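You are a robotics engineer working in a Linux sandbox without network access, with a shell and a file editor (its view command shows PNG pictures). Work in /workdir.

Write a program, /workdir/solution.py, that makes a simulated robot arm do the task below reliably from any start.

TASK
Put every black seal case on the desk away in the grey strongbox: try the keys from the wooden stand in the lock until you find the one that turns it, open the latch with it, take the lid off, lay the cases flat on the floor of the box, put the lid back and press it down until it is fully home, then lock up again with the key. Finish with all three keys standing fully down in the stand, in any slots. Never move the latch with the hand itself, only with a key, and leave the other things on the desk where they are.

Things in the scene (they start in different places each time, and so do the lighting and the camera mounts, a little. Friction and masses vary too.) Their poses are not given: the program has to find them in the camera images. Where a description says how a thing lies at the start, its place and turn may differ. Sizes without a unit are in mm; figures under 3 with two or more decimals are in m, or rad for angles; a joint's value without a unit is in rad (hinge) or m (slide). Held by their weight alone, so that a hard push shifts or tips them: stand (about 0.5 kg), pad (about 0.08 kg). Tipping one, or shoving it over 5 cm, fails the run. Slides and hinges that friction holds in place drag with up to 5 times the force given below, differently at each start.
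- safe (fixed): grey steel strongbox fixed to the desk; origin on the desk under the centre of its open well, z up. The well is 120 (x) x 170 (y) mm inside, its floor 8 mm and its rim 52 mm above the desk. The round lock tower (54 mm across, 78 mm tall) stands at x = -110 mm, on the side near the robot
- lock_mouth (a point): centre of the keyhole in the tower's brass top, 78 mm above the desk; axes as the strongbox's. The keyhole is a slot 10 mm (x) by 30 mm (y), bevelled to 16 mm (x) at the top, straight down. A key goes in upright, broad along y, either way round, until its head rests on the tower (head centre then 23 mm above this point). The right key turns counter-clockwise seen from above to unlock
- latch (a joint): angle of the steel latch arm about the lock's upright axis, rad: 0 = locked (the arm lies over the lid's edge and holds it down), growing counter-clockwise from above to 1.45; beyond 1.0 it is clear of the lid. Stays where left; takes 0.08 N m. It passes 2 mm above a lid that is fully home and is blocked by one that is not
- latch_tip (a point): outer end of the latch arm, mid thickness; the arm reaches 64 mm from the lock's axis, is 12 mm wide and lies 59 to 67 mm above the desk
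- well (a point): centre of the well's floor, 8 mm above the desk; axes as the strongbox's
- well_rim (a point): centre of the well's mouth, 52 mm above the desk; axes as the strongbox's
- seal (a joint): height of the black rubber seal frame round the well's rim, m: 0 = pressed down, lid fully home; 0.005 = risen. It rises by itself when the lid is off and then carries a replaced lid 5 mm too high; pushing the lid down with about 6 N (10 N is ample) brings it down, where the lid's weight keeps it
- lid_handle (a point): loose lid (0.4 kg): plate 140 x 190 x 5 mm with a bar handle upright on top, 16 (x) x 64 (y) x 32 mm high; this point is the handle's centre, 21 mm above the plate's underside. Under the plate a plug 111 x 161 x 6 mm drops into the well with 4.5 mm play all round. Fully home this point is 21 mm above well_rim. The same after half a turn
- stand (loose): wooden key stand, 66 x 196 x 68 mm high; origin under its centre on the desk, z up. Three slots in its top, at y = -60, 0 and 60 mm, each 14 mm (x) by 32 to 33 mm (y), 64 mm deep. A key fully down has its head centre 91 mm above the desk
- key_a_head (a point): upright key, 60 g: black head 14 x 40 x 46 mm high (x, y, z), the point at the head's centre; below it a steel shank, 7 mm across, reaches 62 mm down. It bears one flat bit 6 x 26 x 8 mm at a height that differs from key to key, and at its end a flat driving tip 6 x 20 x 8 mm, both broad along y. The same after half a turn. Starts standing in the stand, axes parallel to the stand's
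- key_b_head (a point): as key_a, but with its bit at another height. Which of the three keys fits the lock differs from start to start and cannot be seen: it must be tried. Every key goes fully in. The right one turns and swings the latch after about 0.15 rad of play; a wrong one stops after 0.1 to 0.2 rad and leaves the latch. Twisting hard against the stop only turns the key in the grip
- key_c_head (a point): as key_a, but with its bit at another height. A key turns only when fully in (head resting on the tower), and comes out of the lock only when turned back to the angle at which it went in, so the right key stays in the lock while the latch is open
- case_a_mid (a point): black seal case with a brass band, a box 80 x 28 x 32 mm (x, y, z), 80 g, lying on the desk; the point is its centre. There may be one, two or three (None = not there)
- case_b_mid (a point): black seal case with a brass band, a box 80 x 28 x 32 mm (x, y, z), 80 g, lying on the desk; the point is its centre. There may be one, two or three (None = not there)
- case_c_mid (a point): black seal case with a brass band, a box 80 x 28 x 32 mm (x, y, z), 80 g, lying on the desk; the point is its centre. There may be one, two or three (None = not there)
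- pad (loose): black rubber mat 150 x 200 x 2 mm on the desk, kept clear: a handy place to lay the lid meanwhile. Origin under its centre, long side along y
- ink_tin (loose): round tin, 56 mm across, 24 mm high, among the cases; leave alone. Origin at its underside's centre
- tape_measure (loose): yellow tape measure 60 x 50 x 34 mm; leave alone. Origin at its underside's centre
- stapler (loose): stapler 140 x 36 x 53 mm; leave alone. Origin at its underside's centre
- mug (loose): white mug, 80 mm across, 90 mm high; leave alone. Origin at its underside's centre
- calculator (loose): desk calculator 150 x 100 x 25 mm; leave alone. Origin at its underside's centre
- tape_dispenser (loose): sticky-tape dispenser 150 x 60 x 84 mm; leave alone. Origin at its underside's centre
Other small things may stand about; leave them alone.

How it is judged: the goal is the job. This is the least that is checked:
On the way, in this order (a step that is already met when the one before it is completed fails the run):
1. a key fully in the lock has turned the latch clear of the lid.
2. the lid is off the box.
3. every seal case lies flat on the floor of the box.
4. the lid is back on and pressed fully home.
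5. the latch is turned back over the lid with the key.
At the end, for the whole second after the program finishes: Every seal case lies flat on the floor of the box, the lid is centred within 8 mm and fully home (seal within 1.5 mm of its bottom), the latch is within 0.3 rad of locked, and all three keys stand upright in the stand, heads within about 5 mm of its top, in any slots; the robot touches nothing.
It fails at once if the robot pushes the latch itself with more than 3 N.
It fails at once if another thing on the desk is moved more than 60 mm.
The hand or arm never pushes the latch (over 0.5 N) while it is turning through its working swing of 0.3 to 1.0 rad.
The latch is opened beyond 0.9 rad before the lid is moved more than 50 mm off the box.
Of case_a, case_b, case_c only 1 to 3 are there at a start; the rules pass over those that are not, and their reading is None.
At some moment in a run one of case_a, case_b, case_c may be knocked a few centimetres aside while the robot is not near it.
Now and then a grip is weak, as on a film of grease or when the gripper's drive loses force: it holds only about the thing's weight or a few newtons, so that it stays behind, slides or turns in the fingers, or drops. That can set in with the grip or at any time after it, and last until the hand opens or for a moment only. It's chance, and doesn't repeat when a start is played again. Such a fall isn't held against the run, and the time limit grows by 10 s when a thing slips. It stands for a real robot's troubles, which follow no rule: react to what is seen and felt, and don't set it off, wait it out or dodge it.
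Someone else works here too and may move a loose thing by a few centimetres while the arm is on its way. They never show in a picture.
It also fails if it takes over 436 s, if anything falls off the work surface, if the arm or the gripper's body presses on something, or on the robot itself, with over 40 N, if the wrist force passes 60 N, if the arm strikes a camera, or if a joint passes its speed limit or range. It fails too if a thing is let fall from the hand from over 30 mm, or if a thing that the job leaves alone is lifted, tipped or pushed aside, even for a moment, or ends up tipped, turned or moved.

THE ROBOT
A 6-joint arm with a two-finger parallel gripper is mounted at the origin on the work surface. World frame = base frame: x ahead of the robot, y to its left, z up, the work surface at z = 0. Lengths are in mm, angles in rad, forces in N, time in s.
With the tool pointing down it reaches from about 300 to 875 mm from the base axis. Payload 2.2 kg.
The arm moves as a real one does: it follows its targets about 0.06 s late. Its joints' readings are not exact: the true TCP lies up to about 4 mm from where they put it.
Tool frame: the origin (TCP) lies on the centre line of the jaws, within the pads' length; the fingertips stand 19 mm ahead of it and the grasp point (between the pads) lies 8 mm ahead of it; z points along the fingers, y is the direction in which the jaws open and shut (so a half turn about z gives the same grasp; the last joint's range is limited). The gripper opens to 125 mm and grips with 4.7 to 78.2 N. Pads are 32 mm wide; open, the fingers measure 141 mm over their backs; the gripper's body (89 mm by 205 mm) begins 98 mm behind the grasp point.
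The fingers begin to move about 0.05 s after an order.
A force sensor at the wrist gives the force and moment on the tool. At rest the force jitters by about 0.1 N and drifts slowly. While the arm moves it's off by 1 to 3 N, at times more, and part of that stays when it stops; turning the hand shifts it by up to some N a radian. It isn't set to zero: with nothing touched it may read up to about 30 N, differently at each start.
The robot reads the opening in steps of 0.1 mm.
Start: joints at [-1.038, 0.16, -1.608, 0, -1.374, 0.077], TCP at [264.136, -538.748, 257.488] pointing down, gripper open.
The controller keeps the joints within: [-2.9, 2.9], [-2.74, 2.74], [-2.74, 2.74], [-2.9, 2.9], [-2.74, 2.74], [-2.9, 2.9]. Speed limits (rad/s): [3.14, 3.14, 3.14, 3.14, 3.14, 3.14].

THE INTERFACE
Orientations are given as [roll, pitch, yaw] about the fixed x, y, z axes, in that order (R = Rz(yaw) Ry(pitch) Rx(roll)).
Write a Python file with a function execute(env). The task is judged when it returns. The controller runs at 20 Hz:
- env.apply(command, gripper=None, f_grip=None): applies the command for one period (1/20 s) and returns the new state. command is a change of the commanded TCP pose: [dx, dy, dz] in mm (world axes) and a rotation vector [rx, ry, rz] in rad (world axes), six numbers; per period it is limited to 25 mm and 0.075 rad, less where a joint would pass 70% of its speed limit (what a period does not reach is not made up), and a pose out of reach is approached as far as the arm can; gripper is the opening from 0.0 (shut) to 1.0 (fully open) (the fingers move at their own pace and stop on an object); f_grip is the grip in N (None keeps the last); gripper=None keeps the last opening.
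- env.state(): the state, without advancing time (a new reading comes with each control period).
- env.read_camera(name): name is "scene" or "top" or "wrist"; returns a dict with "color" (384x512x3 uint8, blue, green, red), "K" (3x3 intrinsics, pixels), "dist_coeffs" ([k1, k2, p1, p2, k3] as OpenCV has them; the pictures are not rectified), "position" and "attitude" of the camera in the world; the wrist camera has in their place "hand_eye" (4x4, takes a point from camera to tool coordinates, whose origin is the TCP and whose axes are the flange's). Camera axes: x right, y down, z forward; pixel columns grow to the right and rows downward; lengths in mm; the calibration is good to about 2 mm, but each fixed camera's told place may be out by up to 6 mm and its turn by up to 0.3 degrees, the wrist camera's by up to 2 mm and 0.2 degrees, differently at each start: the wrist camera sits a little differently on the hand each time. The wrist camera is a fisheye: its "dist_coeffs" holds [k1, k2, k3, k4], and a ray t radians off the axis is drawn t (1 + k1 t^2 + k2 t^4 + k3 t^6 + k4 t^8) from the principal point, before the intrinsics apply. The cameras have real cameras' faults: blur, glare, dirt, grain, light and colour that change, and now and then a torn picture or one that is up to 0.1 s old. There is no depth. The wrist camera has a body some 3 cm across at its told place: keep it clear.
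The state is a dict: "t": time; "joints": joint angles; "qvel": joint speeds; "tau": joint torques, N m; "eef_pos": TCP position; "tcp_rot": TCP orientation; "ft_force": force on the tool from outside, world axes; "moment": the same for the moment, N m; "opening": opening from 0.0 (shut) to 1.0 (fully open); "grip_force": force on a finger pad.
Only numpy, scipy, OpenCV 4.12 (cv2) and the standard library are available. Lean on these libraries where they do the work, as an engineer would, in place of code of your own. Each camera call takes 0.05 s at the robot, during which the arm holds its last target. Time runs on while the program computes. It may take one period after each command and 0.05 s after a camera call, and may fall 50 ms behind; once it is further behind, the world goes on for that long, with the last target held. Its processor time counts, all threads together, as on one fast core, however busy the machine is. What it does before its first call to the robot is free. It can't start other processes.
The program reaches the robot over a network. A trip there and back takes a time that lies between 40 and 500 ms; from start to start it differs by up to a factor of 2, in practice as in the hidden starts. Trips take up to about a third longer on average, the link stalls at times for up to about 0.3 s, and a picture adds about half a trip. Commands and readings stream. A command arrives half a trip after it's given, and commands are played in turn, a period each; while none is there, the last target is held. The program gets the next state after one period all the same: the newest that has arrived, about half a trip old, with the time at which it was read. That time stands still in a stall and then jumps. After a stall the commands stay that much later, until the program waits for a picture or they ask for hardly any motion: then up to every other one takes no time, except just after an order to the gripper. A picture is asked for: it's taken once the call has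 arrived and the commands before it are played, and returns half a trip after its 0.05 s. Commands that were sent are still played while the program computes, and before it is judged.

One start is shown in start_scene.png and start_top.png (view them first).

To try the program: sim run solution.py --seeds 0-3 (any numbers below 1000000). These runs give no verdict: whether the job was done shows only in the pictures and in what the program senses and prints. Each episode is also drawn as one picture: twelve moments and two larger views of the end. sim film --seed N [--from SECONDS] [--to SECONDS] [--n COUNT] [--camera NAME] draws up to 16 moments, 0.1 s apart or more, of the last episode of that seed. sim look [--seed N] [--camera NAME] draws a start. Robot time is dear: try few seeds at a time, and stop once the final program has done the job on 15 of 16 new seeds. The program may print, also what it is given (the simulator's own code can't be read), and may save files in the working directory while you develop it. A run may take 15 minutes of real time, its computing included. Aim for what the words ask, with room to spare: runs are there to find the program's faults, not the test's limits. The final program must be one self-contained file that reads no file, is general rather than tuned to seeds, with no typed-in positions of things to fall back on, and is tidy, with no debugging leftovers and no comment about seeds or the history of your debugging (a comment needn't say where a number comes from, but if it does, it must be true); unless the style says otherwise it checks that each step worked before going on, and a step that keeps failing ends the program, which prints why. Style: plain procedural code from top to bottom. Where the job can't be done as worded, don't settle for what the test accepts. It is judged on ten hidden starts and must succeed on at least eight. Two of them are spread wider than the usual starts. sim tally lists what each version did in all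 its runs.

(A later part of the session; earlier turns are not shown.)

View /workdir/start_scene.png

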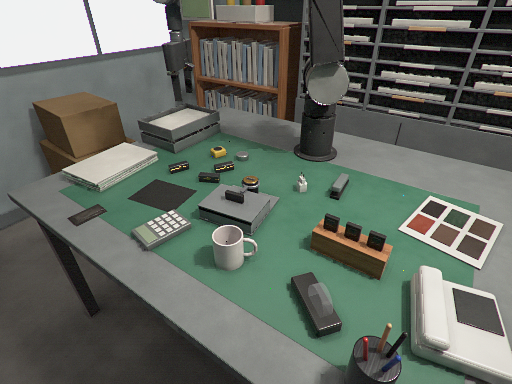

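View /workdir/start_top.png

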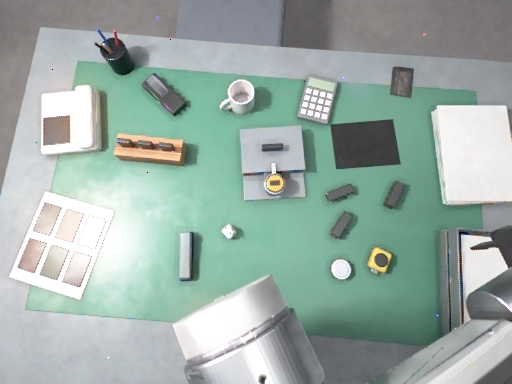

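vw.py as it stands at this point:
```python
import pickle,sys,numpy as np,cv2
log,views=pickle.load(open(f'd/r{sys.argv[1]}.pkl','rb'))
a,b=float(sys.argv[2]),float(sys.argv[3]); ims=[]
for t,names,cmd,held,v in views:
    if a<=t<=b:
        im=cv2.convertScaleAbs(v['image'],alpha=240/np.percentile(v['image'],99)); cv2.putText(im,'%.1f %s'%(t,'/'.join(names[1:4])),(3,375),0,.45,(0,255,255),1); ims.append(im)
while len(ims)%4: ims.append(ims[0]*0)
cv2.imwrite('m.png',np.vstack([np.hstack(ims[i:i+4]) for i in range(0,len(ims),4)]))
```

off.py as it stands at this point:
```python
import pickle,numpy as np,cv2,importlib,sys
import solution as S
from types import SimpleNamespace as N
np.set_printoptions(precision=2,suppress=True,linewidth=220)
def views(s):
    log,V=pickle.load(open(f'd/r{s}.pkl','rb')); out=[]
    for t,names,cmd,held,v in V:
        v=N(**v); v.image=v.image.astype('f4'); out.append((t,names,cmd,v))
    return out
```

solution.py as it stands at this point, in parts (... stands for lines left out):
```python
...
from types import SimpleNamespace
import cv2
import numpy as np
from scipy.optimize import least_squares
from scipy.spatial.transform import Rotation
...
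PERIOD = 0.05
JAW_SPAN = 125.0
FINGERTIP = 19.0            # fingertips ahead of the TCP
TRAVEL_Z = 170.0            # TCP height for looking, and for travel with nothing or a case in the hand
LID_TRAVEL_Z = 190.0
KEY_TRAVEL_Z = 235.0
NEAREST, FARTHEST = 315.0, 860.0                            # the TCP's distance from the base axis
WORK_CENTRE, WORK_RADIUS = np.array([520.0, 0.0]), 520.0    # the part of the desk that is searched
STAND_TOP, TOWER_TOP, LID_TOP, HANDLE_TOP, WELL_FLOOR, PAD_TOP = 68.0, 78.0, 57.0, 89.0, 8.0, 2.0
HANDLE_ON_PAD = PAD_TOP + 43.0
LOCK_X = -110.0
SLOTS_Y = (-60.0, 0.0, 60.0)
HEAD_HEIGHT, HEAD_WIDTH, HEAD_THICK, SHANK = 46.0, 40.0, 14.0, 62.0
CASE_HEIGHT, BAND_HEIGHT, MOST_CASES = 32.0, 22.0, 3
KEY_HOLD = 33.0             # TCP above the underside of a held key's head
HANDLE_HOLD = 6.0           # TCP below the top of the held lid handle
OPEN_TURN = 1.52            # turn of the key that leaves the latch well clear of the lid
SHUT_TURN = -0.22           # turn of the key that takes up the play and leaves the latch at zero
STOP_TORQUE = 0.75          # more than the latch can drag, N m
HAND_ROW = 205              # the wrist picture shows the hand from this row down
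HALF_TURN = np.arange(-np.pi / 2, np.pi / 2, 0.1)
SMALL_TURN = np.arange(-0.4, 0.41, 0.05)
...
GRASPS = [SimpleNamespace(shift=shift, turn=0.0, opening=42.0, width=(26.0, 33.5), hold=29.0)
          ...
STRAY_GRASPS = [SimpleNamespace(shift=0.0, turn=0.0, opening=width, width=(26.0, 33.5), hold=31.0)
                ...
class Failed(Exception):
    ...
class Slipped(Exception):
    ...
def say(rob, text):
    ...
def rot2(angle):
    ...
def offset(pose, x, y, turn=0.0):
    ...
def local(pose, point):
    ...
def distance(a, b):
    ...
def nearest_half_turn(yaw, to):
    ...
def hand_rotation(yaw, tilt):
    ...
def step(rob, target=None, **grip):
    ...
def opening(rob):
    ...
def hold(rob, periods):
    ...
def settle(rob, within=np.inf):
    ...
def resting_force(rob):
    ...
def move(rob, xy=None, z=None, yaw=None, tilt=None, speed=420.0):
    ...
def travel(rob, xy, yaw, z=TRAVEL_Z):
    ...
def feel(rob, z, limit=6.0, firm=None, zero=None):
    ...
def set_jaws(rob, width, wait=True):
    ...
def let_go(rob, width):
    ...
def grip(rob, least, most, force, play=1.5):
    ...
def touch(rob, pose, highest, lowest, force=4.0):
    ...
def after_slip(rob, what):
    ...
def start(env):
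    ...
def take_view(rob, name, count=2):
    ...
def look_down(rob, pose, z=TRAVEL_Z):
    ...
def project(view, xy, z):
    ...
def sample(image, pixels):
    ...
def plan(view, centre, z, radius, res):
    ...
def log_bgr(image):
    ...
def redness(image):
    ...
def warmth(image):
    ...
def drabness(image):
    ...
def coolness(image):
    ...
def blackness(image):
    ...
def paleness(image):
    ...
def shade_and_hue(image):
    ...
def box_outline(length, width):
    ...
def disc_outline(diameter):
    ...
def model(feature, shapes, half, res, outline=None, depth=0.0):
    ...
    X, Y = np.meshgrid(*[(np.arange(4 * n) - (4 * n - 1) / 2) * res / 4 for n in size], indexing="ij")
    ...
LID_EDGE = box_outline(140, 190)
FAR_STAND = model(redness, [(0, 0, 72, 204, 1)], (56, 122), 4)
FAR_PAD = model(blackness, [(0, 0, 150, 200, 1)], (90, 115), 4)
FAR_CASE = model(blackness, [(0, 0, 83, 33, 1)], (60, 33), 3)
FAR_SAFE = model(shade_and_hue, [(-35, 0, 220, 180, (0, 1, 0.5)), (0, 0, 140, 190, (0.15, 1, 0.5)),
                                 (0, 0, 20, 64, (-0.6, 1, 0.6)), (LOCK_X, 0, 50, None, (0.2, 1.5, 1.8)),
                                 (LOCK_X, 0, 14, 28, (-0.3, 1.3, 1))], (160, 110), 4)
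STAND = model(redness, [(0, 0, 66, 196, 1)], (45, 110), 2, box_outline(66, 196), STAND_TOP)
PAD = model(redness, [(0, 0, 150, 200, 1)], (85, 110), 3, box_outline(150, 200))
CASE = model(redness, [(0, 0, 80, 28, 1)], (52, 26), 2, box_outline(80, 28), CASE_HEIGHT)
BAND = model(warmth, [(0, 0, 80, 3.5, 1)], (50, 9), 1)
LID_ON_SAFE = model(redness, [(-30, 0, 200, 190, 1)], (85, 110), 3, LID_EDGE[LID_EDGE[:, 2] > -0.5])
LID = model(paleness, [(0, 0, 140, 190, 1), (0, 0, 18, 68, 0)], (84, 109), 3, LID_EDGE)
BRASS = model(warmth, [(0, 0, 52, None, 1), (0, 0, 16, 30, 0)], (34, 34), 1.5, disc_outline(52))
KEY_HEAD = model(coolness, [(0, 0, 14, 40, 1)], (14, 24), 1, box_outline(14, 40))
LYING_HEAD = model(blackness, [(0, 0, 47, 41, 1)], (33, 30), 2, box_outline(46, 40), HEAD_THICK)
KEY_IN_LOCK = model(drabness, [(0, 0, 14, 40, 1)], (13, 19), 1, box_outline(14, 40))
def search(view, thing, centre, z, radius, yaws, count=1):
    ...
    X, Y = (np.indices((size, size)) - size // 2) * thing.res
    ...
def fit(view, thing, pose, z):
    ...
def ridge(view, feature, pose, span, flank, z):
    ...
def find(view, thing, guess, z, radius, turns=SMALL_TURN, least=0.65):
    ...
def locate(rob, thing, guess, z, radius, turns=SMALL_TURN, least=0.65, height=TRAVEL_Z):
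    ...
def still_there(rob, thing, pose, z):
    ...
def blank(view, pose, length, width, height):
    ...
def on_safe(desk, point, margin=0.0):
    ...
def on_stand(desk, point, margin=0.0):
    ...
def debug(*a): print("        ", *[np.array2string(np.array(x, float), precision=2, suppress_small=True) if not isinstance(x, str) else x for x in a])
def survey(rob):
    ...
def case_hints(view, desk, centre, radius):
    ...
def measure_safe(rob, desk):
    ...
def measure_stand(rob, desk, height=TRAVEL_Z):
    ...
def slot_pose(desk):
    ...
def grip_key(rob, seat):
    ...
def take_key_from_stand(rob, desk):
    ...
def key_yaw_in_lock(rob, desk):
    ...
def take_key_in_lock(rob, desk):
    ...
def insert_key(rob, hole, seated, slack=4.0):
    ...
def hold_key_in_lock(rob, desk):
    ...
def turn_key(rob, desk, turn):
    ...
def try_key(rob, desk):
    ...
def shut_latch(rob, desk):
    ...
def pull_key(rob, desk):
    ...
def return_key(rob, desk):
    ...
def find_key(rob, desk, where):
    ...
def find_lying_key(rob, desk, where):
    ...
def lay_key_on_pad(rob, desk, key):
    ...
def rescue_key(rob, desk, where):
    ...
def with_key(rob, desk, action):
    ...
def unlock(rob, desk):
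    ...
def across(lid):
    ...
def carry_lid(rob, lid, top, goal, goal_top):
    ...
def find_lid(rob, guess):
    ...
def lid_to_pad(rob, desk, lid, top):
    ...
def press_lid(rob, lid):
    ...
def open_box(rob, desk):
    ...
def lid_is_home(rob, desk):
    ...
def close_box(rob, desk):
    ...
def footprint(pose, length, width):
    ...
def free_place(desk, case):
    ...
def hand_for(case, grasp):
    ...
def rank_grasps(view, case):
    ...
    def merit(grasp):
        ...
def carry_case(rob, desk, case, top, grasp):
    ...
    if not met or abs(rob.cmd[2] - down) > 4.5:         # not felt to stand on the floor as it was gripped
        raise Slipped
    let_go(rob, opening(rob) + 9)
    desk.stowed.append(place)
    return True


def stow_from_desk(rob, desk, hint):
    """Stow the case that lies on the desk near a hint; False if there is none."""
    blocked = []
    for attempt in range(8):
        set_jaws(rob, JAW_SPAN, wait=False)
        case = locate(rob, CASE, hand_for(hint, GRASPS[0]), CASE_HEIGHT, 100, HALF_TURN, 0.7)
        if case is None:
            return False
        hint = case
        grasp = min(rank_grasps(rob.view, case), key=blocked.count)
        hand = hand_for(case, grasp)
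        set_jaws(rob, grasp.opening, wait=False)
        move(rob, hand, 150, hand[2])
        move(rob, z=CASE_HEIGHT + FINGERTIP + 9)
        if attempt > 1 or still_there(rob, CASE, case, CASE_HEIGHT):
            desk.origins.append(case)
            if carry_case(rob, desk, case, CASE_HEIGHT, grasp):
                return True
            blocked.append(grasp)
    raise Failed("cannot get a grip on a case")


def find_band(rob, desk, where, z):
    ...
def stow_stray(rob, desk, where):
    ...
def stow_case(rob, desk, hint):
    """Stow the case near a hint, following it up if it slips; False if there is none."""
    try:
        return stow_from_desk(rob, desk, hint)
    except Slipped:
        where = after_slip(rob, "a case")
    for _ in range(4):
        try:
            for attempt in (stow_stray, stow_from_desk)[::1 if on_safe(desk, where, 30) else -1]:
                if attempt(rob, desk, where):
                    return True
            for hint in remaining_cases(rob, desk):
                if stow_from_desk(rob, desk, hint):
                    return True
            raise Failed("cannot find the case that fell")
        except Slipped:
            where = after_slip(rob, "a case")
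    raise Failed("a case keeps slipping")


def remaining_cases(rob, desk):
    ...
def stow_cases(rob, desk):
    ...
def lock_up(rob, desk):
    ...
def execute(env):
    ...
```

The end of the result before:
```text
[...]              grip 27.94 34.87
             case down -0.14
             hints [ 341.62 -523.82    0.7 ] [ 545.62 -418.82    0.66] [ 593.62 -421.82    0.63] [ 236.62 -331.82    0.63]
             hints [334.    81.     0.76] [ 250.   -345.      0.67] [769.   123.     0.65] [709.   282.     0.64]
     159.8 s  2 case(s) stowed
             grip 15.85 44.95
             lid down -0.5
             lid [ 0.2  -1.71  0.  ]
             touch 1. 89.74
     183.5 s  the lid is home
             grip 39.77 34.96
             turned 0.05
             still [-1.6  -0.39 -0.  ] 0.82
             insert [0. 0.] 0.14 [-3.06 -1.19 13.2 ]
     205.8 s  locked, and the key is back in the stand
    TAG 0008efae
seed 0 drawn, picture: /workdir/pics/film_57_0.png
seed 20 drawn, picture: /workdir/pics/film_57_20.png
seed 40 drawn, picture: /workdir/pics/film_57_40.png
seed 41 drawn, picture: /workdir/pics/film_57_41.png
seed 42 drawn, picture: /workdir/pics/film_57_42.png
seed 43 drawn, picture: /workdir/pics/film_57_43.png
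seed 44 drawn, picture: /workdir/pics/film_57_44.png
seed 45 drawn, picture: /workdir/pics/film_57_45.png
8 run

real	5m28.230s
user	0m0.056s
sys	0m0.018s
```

```bash
cd /workdir; awk '/^seed 42: ran/,/TAG/' o.txt | grep -E "find|case|hints" | sed -n 8,40p; python3 vw.py 42 107 150;  python3 vw.py 42 0 4 ; cp m.png m0.png; python3 vw.py 42 107 150
```

View /workdir/m.png

View /workdir/pics/film_57_42.png

```text
             find [487.93 235.7    0.23] 0.95 1. -0.76
             find [474.95 292.89   0.22] 0.94 0.99 0.63
             find [474.59 293.64   0.22] 0.96 1. -0.65
             find [475.21 292.67   0.23] 0.94 0.97 0.71
             find [461.75 352.01   0.23] 0.96 1. -0.73
             find [ 539.15 -339.45   -0.01] 0.86 0.97 -2.23
             find [ 336.42 -314.07    0.37] 0.97 0.86 -0.44
             case down 5.12
     121.6 s  a case slipped
             case down 0.76
             find [ 447.31 -366.55    1.61] 0.59 0.53 -0.92
             find [ 448.47 -366.2     1.59] 0.59 0.5 -0.67
             hints [ 279.42 -248.07    0.71] [ 399.42 -185.07    0.65] [ 456.42 -533.07    0.63] [297.42 -83.07   0.58]
             hints [283.   114.     0.72] [ 283.   -252.      0.69] [295.   243.     0.68] [724.   -99.     0.67]
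     149.7 s  1 case(s) stowed
             find [ 538.55 -338.82   -0.  ] 0.87 0.97 0.4
             find [571.77   3.36   0.1 ] 0.93 0.99 0.9
```

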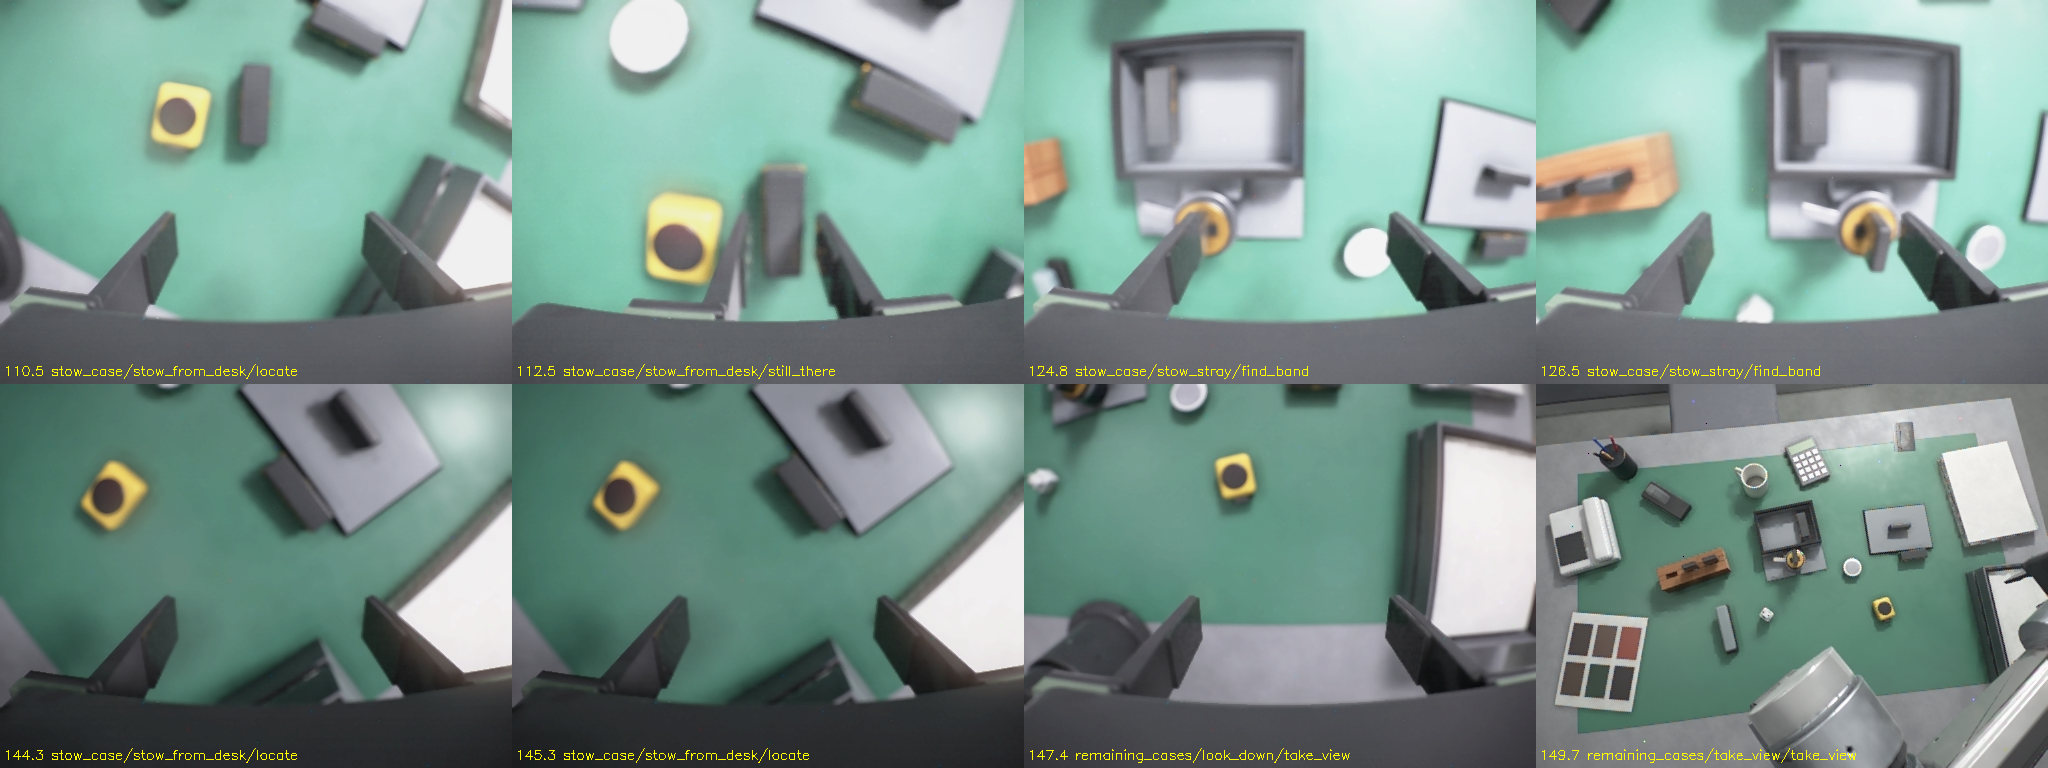

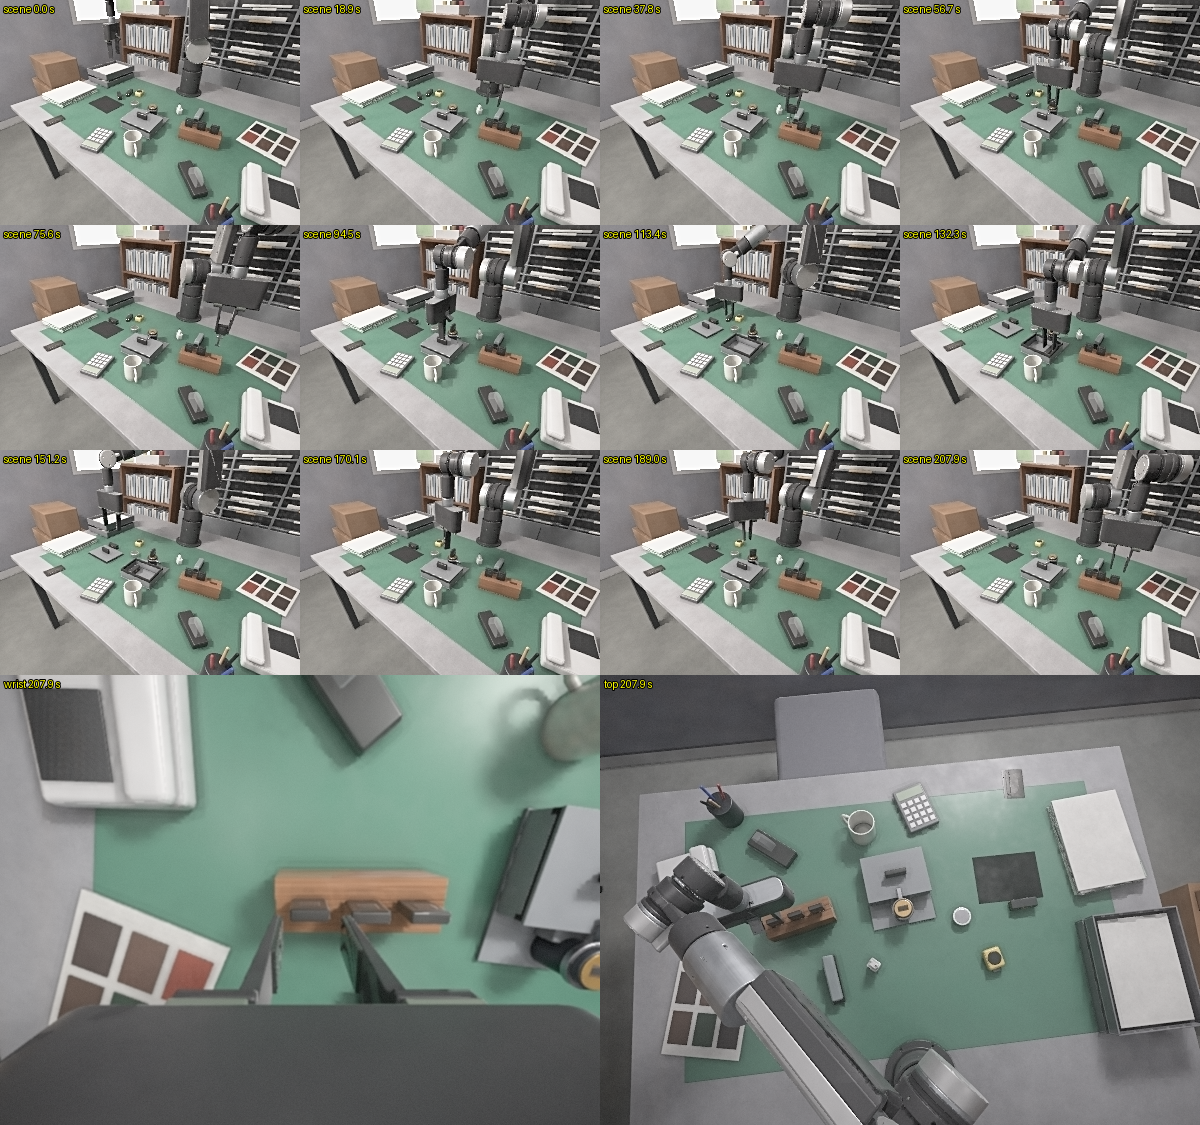

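```bash
cd /workdir; cat > t5.py <<'E'
from off import *
import re,copy
txt=open('o.txt').read()
def desk(s):
    b=re.search(r'seed %d: ran.*?TAG'%s,txt,re.S)[0]
    F=[np.array(m.split(),float) for m in re.findall(r'find \[(.*?)\]',b)]
    pad=np.array(re.findall(r'find \[(.*?)\]',b[b.index('unlocked'):])[0].split(),float)
    return N(safe=F[0],stand=F[4],pad=pad)
V=views(42);d=desk(42)
v=[x for x in V if 'find_band' in x[1]][1][3]
# base plate extent
v=V[3][3]
for name,line in (('x',[(x,45) for x in np.arange(-160,-120,2.)]),('y',[(-110,y) for y in np.arange(76,110,2.)])):
    xy=np.array([[S.offset(d.safe,*p)[:2] for p in line]]); print(name,line[0],S.redness(S.sample(v.image,S.project(v,xy,8.)))[0])
def side(feature,l,w,res):
    m=S.model(feature,[(0,0,l,w,1)],(l/2+13,w/2+13),res,S.box_outline(80,28),32.)
    return m
def onesided(feature,res):
    return S.model(feature,[(0,6.5,81,29,1)],(53,20),res,S.box_outline(80,28)+[0,6.5,0,0],32.)
MS=dict(red=S.CASE,dark=S.model(S.blackness,[(0,0,81,29,1)],(52,26),2,S.box_outline(80,28),32.),one=onesided(S.redness,2),onedark=onesided(S.blackness,2))
FULL=np.arange(-np.pi,np.pi,.1)
for s in (42,20,45,44,0):
  V=views(s);d=desk(s)
  for t,n,cmd,v in V:
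    if 'stow_from_desk' in n and 'locate' in n:
      for bl in (0,1):
        if bl: S.blank(v,d.pad,153,203,8)
        o=[]
        for k,m in MS.items():
            (p,sc),=S.search(v,m,v.pos,32,100,FULL if 'one' in k else S.HALF_TURN); q,sh,sw=S.fit(v,m,p,32)
            if 'one' in k:q=S.offset(q,0,6.5)
            o.append('%s %s %.2f %.2f %.1f'%(k,q.round(1),sc,sh,sw))
        if bl or s==42: print(s,round(t),bl,' | '.join(o))
print()
FM=dict(dark=S.FAR_CASE,onedark=onesided(S.blackness,3),red=S.model(S.redness,[(0,0,83,33,1)],(55,29),3))
for s in (42,20,45,40,0):
  V=views(s);d=desk(s)
  for t,n,cmd,v in V:
    if not v.fisheye:
      for bl in (0,1):
       if bl: S.blank(v,d.pad,153,203,2)
       for k,m in FM.items():
        print(s,round(t),bl,k,[(int(p[0]),int(p[1]),round(float(sc),2)) for p,sc in S.search(v,m,S.WORK_CENTRE,22,520,FULL if 'one' in k else S.HALF_TURN,12) if 295<np.hypot(*p[:2])<850 and not S.on_safe(d,p,15) and not S.on_stand(d,p,15) and np.max(abs(S.local(d.pad,p))-[70,95])>0][:5])
E
python3 t5.py
```

```text
x (np.float64(-160.0), 45) [-0.33 -0.31 -0.31 -0.3  -0.3  -0.26 -0.2  -0.1  -0.04 -0.03 -0.02 -0.02 -0.01 -0.01 -0.02 -0.01 -0.01 -0.01 -0.01 -0.01]
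y (-110, np.float64(76.0)) [-0.01 -0.01 -0.02 -0.01 -0.01 -0.01 -0.02 -0.02 -0.03 -0.06 -0.12 -0.21 -0.23 -0.24 -0.25 -0.26 -0.26]
42 111 0 red [ 336.4 -314.1    0.4] 0.97 0.84 -0.5 | dark [ 334.9 -313.7    0.4] 0.88 0.86 0.6 | one [ 336.4 -314.1    0.4] 0.96 0.84 -0.5 | onedark [ 335.  -313.7    0.4] 0.95 0.86 0.6
42 111 1 red [ 336.4 -314.1    0.4] 0.97 0.84 -0.5 | dark [ 334.9 -313.7    0.4] 0.88 0.86 0.6 | one [ 336.4 -314.1    0.4] 0.96 0.84 -0.5 | onedark [ 335.  -313.7    0.4] 0.95 0.86 0.6
42 144 0 red [ 446.8 -366.4   -1.5] 0.59 0.54 -1.0 | dark [ 440.1 -365.8   -1.2] 0.67 0.44 1.7 | one [ 447.  -366.5   -1.5] 0.97 0.54 -1.0 | onedark [ 424.8 -362.5   -1.5] 0.90 0.79 -1.4
42 144 1 red [ 444.4 -364.8   -1.6] 0.92 0.87 -2.3 | dark [ 443.6 -364.5   -1.6] 0.85 0.87 -1.8 | one [ 444.4 -364.8   -1.6] 0.88 0.87 -2.3 | onedark [ 443.7 -364.2    1.6] 0.95 0.89 -1.9
42 145 0 red [ 448.2 -366.1   -1.5] 0.59 0.49 -0.8 | dark [ 443.3 -365.5   -1.5] 0.67 0.66 -0.2 | one [ 448.2 -366.2   -1.6] 0.97 0.44 -0.8 | onedark [ 424.7 -363.4   -1.5] 0.90 0.66 -1.3
42 145 1 red [ 444.7 -363.9   -1.6] 0.90 0.87 -2.5 | dark [ 443.3 -364.4   -1.6] 0.86 0.87 -1.8 | one [ 444.3 -364.1   -1.6] 0.86 0.87 -2.5 | onedark [ 443.4 -364.4    1.6] 0.95 0.86 -1.9
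20 98 1 red [ 437.8 -311.9    0.7] 0.97 0.97 -0.8 | dark [ 439.1 -311.1    0.7] 0.93 0.91 0.2 | one [ 437.8 -311.9    0.7] 0.94 0.97 -0.8 | onedark [ 438.9 -311.2    0.7] 0.94 0.93 0.2
20 116 1 red [ 280.8 -280.5    1.3] 0.87 0.77 -0.2 | dark [ 285.5 -280.1    1.4] 0.71 0.46 1.2 | one [ 280.8 -280.5    1.3] 0.94 0.77 -0.2 | onedark [ 285.4 -280.2    1.4] 0.94 0.51 1.3
20 117 1 red [ 280.5 -280.5    1.3] 0.88 0.79 -0.1 | dark [ 284.2 -277.8    1.3] 0.73 0.77 2.3 | one [ 280.5 -280.6    1.3] 0.95 0.79 -0.1 | onedark [ 284.2 -277.9    1.3] 0.95 0.76 2.3
45 122 1 red [ 403.8 -219.2    0.8] 0.96 0.91 -1.3 | dark [ 369.2 -353.6   -0.4] 0.95 1.00 -0.9 | one [ 403.8 -219.2   -2.4] 0.98 0.91 -1.2 | onedark [ 404.3 -219.6   -2.3] 0.97 0.94 -1.1
45 123 1 red [ 368.8 -352.9   -0.4] 0.97 0.96 -0.2 | dark [ 369.5 -354.    -0.4] 0.94 0.86 0.8 | one [ 368.8 -353.    -0.4] 0.96 0.96 -0.2 | onedark [ 369.5 -354.     2.7] 0.96 0.83 0.8
45 138 1 red [ 404.4 -220.8    0.8] 0.95 0.80 0.1 | dark [ 406.2 -221.7    0.8] 0.92 0.77 -0.3 | one [ 404.4 -220.7   -2.4] 0.96 0.77 0.1 | onedark [ 406.2 -221.7   -2.3] 0.97 0.77 -0.3
45 153 1 red [892.9 180.3   1.4] 0.69 0.17 2.2 | dark [850.9  99.9  -1.6] 0.74 0.66 1.1 | one [743.5 118.4   0.8] 0.85 0.29 -2.3 | onedark [872.4   6.5  -2.7] 0.81 0.31 -2.0
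45 154 1 red [893.7 178.2   1.4] 0.70 0.17 1.8 | dark [850.7  99.9  -1.6] 0.75 0.64 1.2 | one [740.3 118.5   0.9] 0.85 0.26 -1.1 | onedark [872.    1.5  -2.6] 0.82 0.36 0.2
44 118 1 red [ 449.  -252.5    0.6] 0.95 0.89 -0.2 | dark [ 448.1 -254.6    0.6] 0.87 0.79 1.3 | one [ 449.  -252.5   -2.5] 0.96 0.87 -0.2 | onedark [ 448.1 -254.6   -2.5] 0.96 0.79 1.3
44 133 1 red [ 380.2 -380.    -0.6] 0.95 0.74 -0.1 | dark [ 380.6 -382.7   -0.6] 0.86 0.77 0.3 | one [ 380.2 -379.9    2.6] 0.96 0.76 -0.0 | onedark [ 379.  -381.6    2.6] 0.97 0.77 0.3
44 149 1 red [ 580.9 -142.1    1.6] 0.85 0.81 0.3 | dark [562.8 -98.1   0.2] 0.65 0.63 -1.8 | one [ 580.8 -141.9    1.6] 0.88 0.84 0.3 | onedark [ 580.6 -284.     2.2] 0.78 0.27 -0.7
44 151 1 red [ 580.9 -141.3    1.5] 0.83 0.79 0.3 | dark [ 557.7 -103.8    0.2] 0.65 0.54 -1.2 | one [ 580.8 -141.3    1.5] 0.88 0.79 0.3 | onedark [613.9 -85.5   1.1] 0.77 0.37 1.2
0 58 1 red [ 437.  -261.1   -0.5] 0.91 0.94 -0.4 | dark [ 436.8 -263.2   -0.4] 0.94 0.97 -1.0 | one [ 436.9 -261.     2.7] 0.92 0.94 -0.5 | onedark [ 436.8 -263.2    2.7] 0.97 0.96 -1.0
0 59 1 red [ 436.5 -261.2   -0.4] 0.94 0.74 0.1 | dark [ 437.6 -263.2   -0.4] 0.92 0.83 0.4 | one [ 438.  -261.9   -0.4] 0.94 0.74 0.1 | onedark [ 437.6 -263.2    2.7] 0.97 0.83 0.4

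42 4 0 dark [(337, -315, 0.82), (415, -339, 0.79), (283, 114, 0.73), (295, 243, 0.68), (724, -99, 0.67)]
42 4 0 onedark [(427, -345, 0.92), (661, 318, 0.9), (343, -327, 0.89), (706, 327, 0.88), (673, 153, 0.86)]
42 4 0 red [(346, -318, 0.93), (424, -342, 0.9), (322, 219, 0.8), (271, 210, 0.77), (295, -246, 0.64)]
42 4 1 dark [(337, -315, 0.82), (418, -339, 0.82), (283, 114, 0.73), (295, 243, 0.68), (724, -99, 0.67)]
42 4 1 onedark [(430, -348, 0.95), (661, 318, 0.9), (343, -327, 0.89), (706, 327, 0.88), (673, 153, 0.86)]
42 4 1 red [(424, -342, 0.94), (346, -318, 0.93), (322, 219, 0.8), (271, 210, 0.77), (295, -246, 0.64)]
42 150 0 dark [(283, 114, 0.72), (283, -252, 0.69), (295, 243, 0.68), (724, -99, 0.67), (667, 327, 0.66)]
42 150 0 onedark [(661, 318, 0.9), (418, -360, 0.9), (403, 423, 0.89), (706, 327, 0.88), (673, 156, 0.85)]
42 150 0 red [(322, 219, 0.81), (271, 210, 0.76), (301, -258, 0.64), (793, 102, 0.64), (328, 96, 0.62)]
42 150 1 dark [(439, -366, 0.9), (283, 114, 0.72), (283, -252, 0.69), (295, 243, 0.68), (724, -99, 0.67)]
42 150 1 onedark [(448, -366, 0.92), (661, 318, 0.9), (403, 423, 0.89), (706, 327, 0.88), (415, -357, 0.86)]
42 150 1 red [(322, 219, 0.81), (445, -372, 0.79), (271, 210, 0.76), (301, -258, 0.64), (793, 102, 0.64)]
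20 5 0 dark [(442, -315, 0.94), (307, -300, 0.9), (538, -438, 0.72), (706, -51, 0.64), (739, 417, 0.63)]
20 5 0 onedark [(754, 327, 0.93), (448, -324, 0.93), (718, 306, 0.88), (319, -294, 0.86), (310, 165, 0.85)]
20 5 0 red [(301, -306, 0.94), (442, -321, 0.91), (271, 174, 0.83), (229, 201, 0.82), (730, -45, 0.68)]
20 5 1 dark [(442, -315, 0.94), (307, -300, 0.9), (538, -438, 0.72), (706, -51, 0.64), (739, 417, 0.63)]
20 5 1 onedark [(754, 327, 0.93), (448, -324, 0.93), (718, 306, 0.88), (319, -294, 0.86), (310, 165, 0.85)]
20 5 1 red [(301, -306, 0.94), (442, -321, 0.91), (271, 174, 0.83), (229, 201, 0.82), (730, -45, 0.68)]
20 139 0 dark [(706, -51, 0.63)]
20 139 0 onedark [(754, 327, 0.93), (718, 306, 0.88), (310, 165, 0.85)]
20 139 0 red [(229, 201, 0.83), (271, 174, 0.83), (730, -45, 0.68), (226, -276, 0.64), (499, -234, 0.62)]
20 139 1 dark [(706, -51, 0.63), (232, -270, 0.63), (745, 330, 0.63)]
20 139 1 onedark [(754, 327, 0.93), (718, 306, 0.88), (310, 165, 0.85)]
20 139 1 red [(229, 201, 0.83), (271, 174, 0.83), (730, -45, 0.68), (226, -276, 0.64), (499, -234, 0.62)]
45 4 0 dark [(394, -309, 0.95), (412, -222, 0.88), (334, 81, 0.73), (685, -60, 0.68), (250, -345, 0.67)]
45 4 0 onedark [(400, -303, 0.95), (421, -231, 0.95), (733, 282, 0.92), (703, 255, 0.89), (295, 468, 0.87)]
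45 4 0 red [(394, -309, 0.96), (415, -225, 0.87), (304, 222, 0.82), (253, 228, 0.81), (244, -351, 0.66)]
45 4 1 dark [(394, -309, 0.95), (412, -222, 0.88), (334, 81, 0.73), (685, -60, 0.68), (250, -345, 0.67)]
45 4 1 onedark [(400, -303, 0.95), (421, -231, 0.95), (733, 282, 0.92), (703, 255, 0.89), (295, 468, 0.87)]
45 4 1 red [(394, -309, 0.96), (415, -225, 0.87), (304, 222, 0.82), (253, 228, 0.81), (244, -351, 0.66)]
45 160 0 dark [(334, 81, 0.76), (250, -345, 0.67), (769, 123, 0.65), (709, 282, 0.64), (697, 363, 0.61)]
45 160 0 onedark [(730, 282, 0.92), (703, 255, 0.89), (706, 138, 0.86), (295, 468, 0.86), (712, 102, 0.83)]
45 160 0 red [(253, 228, 0.82), (307, 219, 0.82), (394, -222, 0.73), (445, -177, 0.7), (247, -348, 0.67)]
45 160 1 dark [(334, 81, 0.76), (250, -345, 0.67), (769, 123, 0.65), (709, 282, 0.64), (697, 363, 0.61)]
45 160 1 onedark [(730, 282, 0.92), (703, 255, 0.89), (706, 138, 0.86), (295, 468, 0.86), (712, 102, 0.83)]
45 160 1 red [(253, 228, 0.82), (307, 219, 0.82), (394, -222, 0.73), (445, -177, 0.7), (247, -348, 0.67)]
40 4 0 dark [(454, -195, 0.94), (307, 228, 0.76), (256, 210, 0.7), (583, -96, 0.69), (541, -87, 0.68)]
40 4 0 onedark [(463, -192, 0.93), (721, 318, 0.91), (400, -315, 0.84)]
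40 4 0 red [(454, -189, 0.91), (301, 255, 0.82), (253, 234, 0.8), (361, -138, 0.68), (253, -318, 0.66)]
40 4 1 dark [(454, -195, 0.94), (307, 228, 0.76), (256, 210, 0.7), (583, -96, 0.69), (541, -87, 0.68)]
40 4 1 onedark [(463, -192, 0.93), (721, 318, 0.91), (400, -315, 0.84), (586, -108, 0.83)]
40 4 1 red [(454, -189, 0.91), (301, 255, 0.82), (253, 234, 0.8), (361, -138, 0.68), (253, -318, 0.66)]
40 105 0 dark [(307, 228, 0.76), (256, 210, 0.7), (574, 507, 0.66), (763, 120, 0.65), (709, 321, 0.63)]
40 105 0 onedark [(721, 318, 0.91), (397, -312, 0.83), (583, -108, 0.82)]
40 105 0 red [(301, 255, 0.82), (253, 234, 0.8), (355, -129, 0.69), (253, -318, 0.66), (442, -258, 0.61)]
40 105 1 dark [(307, 228, 0.76), (256, 210, 0.7), (574, 507, 0.66), (763, 120, 0.65), (709, 321, 0.63)]
40 105 1 onedark [(721, 318, 0.91), (397, -312, 0.83), (583, -108, 0.82), (505, -429, 0.82)]
40 105 1 red [(301, 255, 0.82), (253, 234, 0.8), (355, -129, 0.69), (253, -318, 0.66), (442, -258, 0.61)]
0 4 0 dark [(433, -216, 0.91), (241, 231, 0.75), (292, 222, 0.7), (592, 513, 0.64)]
0 4 0 onedark [(436, -207, 0.95), (595, 192, 0.92), (724, 306, 0.91), (694, 273, 0.85)]
0 4 0 red [(430, -210, 0.96), (244, 258, 0.86), (292, 249, 0.78), (289, -447, 0.78), (313, -249, 0.69)]
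0 4 1 dark [(433, -216, 0.91), (241, 231, 0.75), (292, 222, 0.7), (592, 513, 0.64)]
0 4 1 onedark [(436, -207, 0.95), (595, 192, 0.92), (724, 306, 0.91), (694, 273, 0.85)]
0 4 1 red [(430, -210, 0.96), (244, 258, 0.86), (292, 249, 0.78), (289, -447, 0.78), (313, -249, 0.69)]
0 76 0 dark [(241, 231, 0.75), (292, 222, 0.7), (589, 513, 0.63), (709, 306, 0.63)]
0 76 0 onedark [(595, 192, 0.93), (724, 306, 0.91), (694, 273, 0.85)]
0 76 0 red [(244, 258, 0.86), (292, -444, 0.8), (292, 249, 0.79), (313, -246, 0.69), (265, -321, 0.66)]
0 76 1 dark [(241, 231, 0.75), (292, 222, 0.7), (589, 513, 0.63), (709, 306, 0.63), (265, -339, 0.63)]
0 76 1 onedark [(595, 192, 0.93), (724, 306, 0.91), (694, 273, 0.85), (544, -225, 0.83)]
0 76 1 red [(244, 258, 0.86), (292, -444, 0.8), (292, 249, 0.79), (313, -246, 0.69), (265, -321, 0.66)]
```

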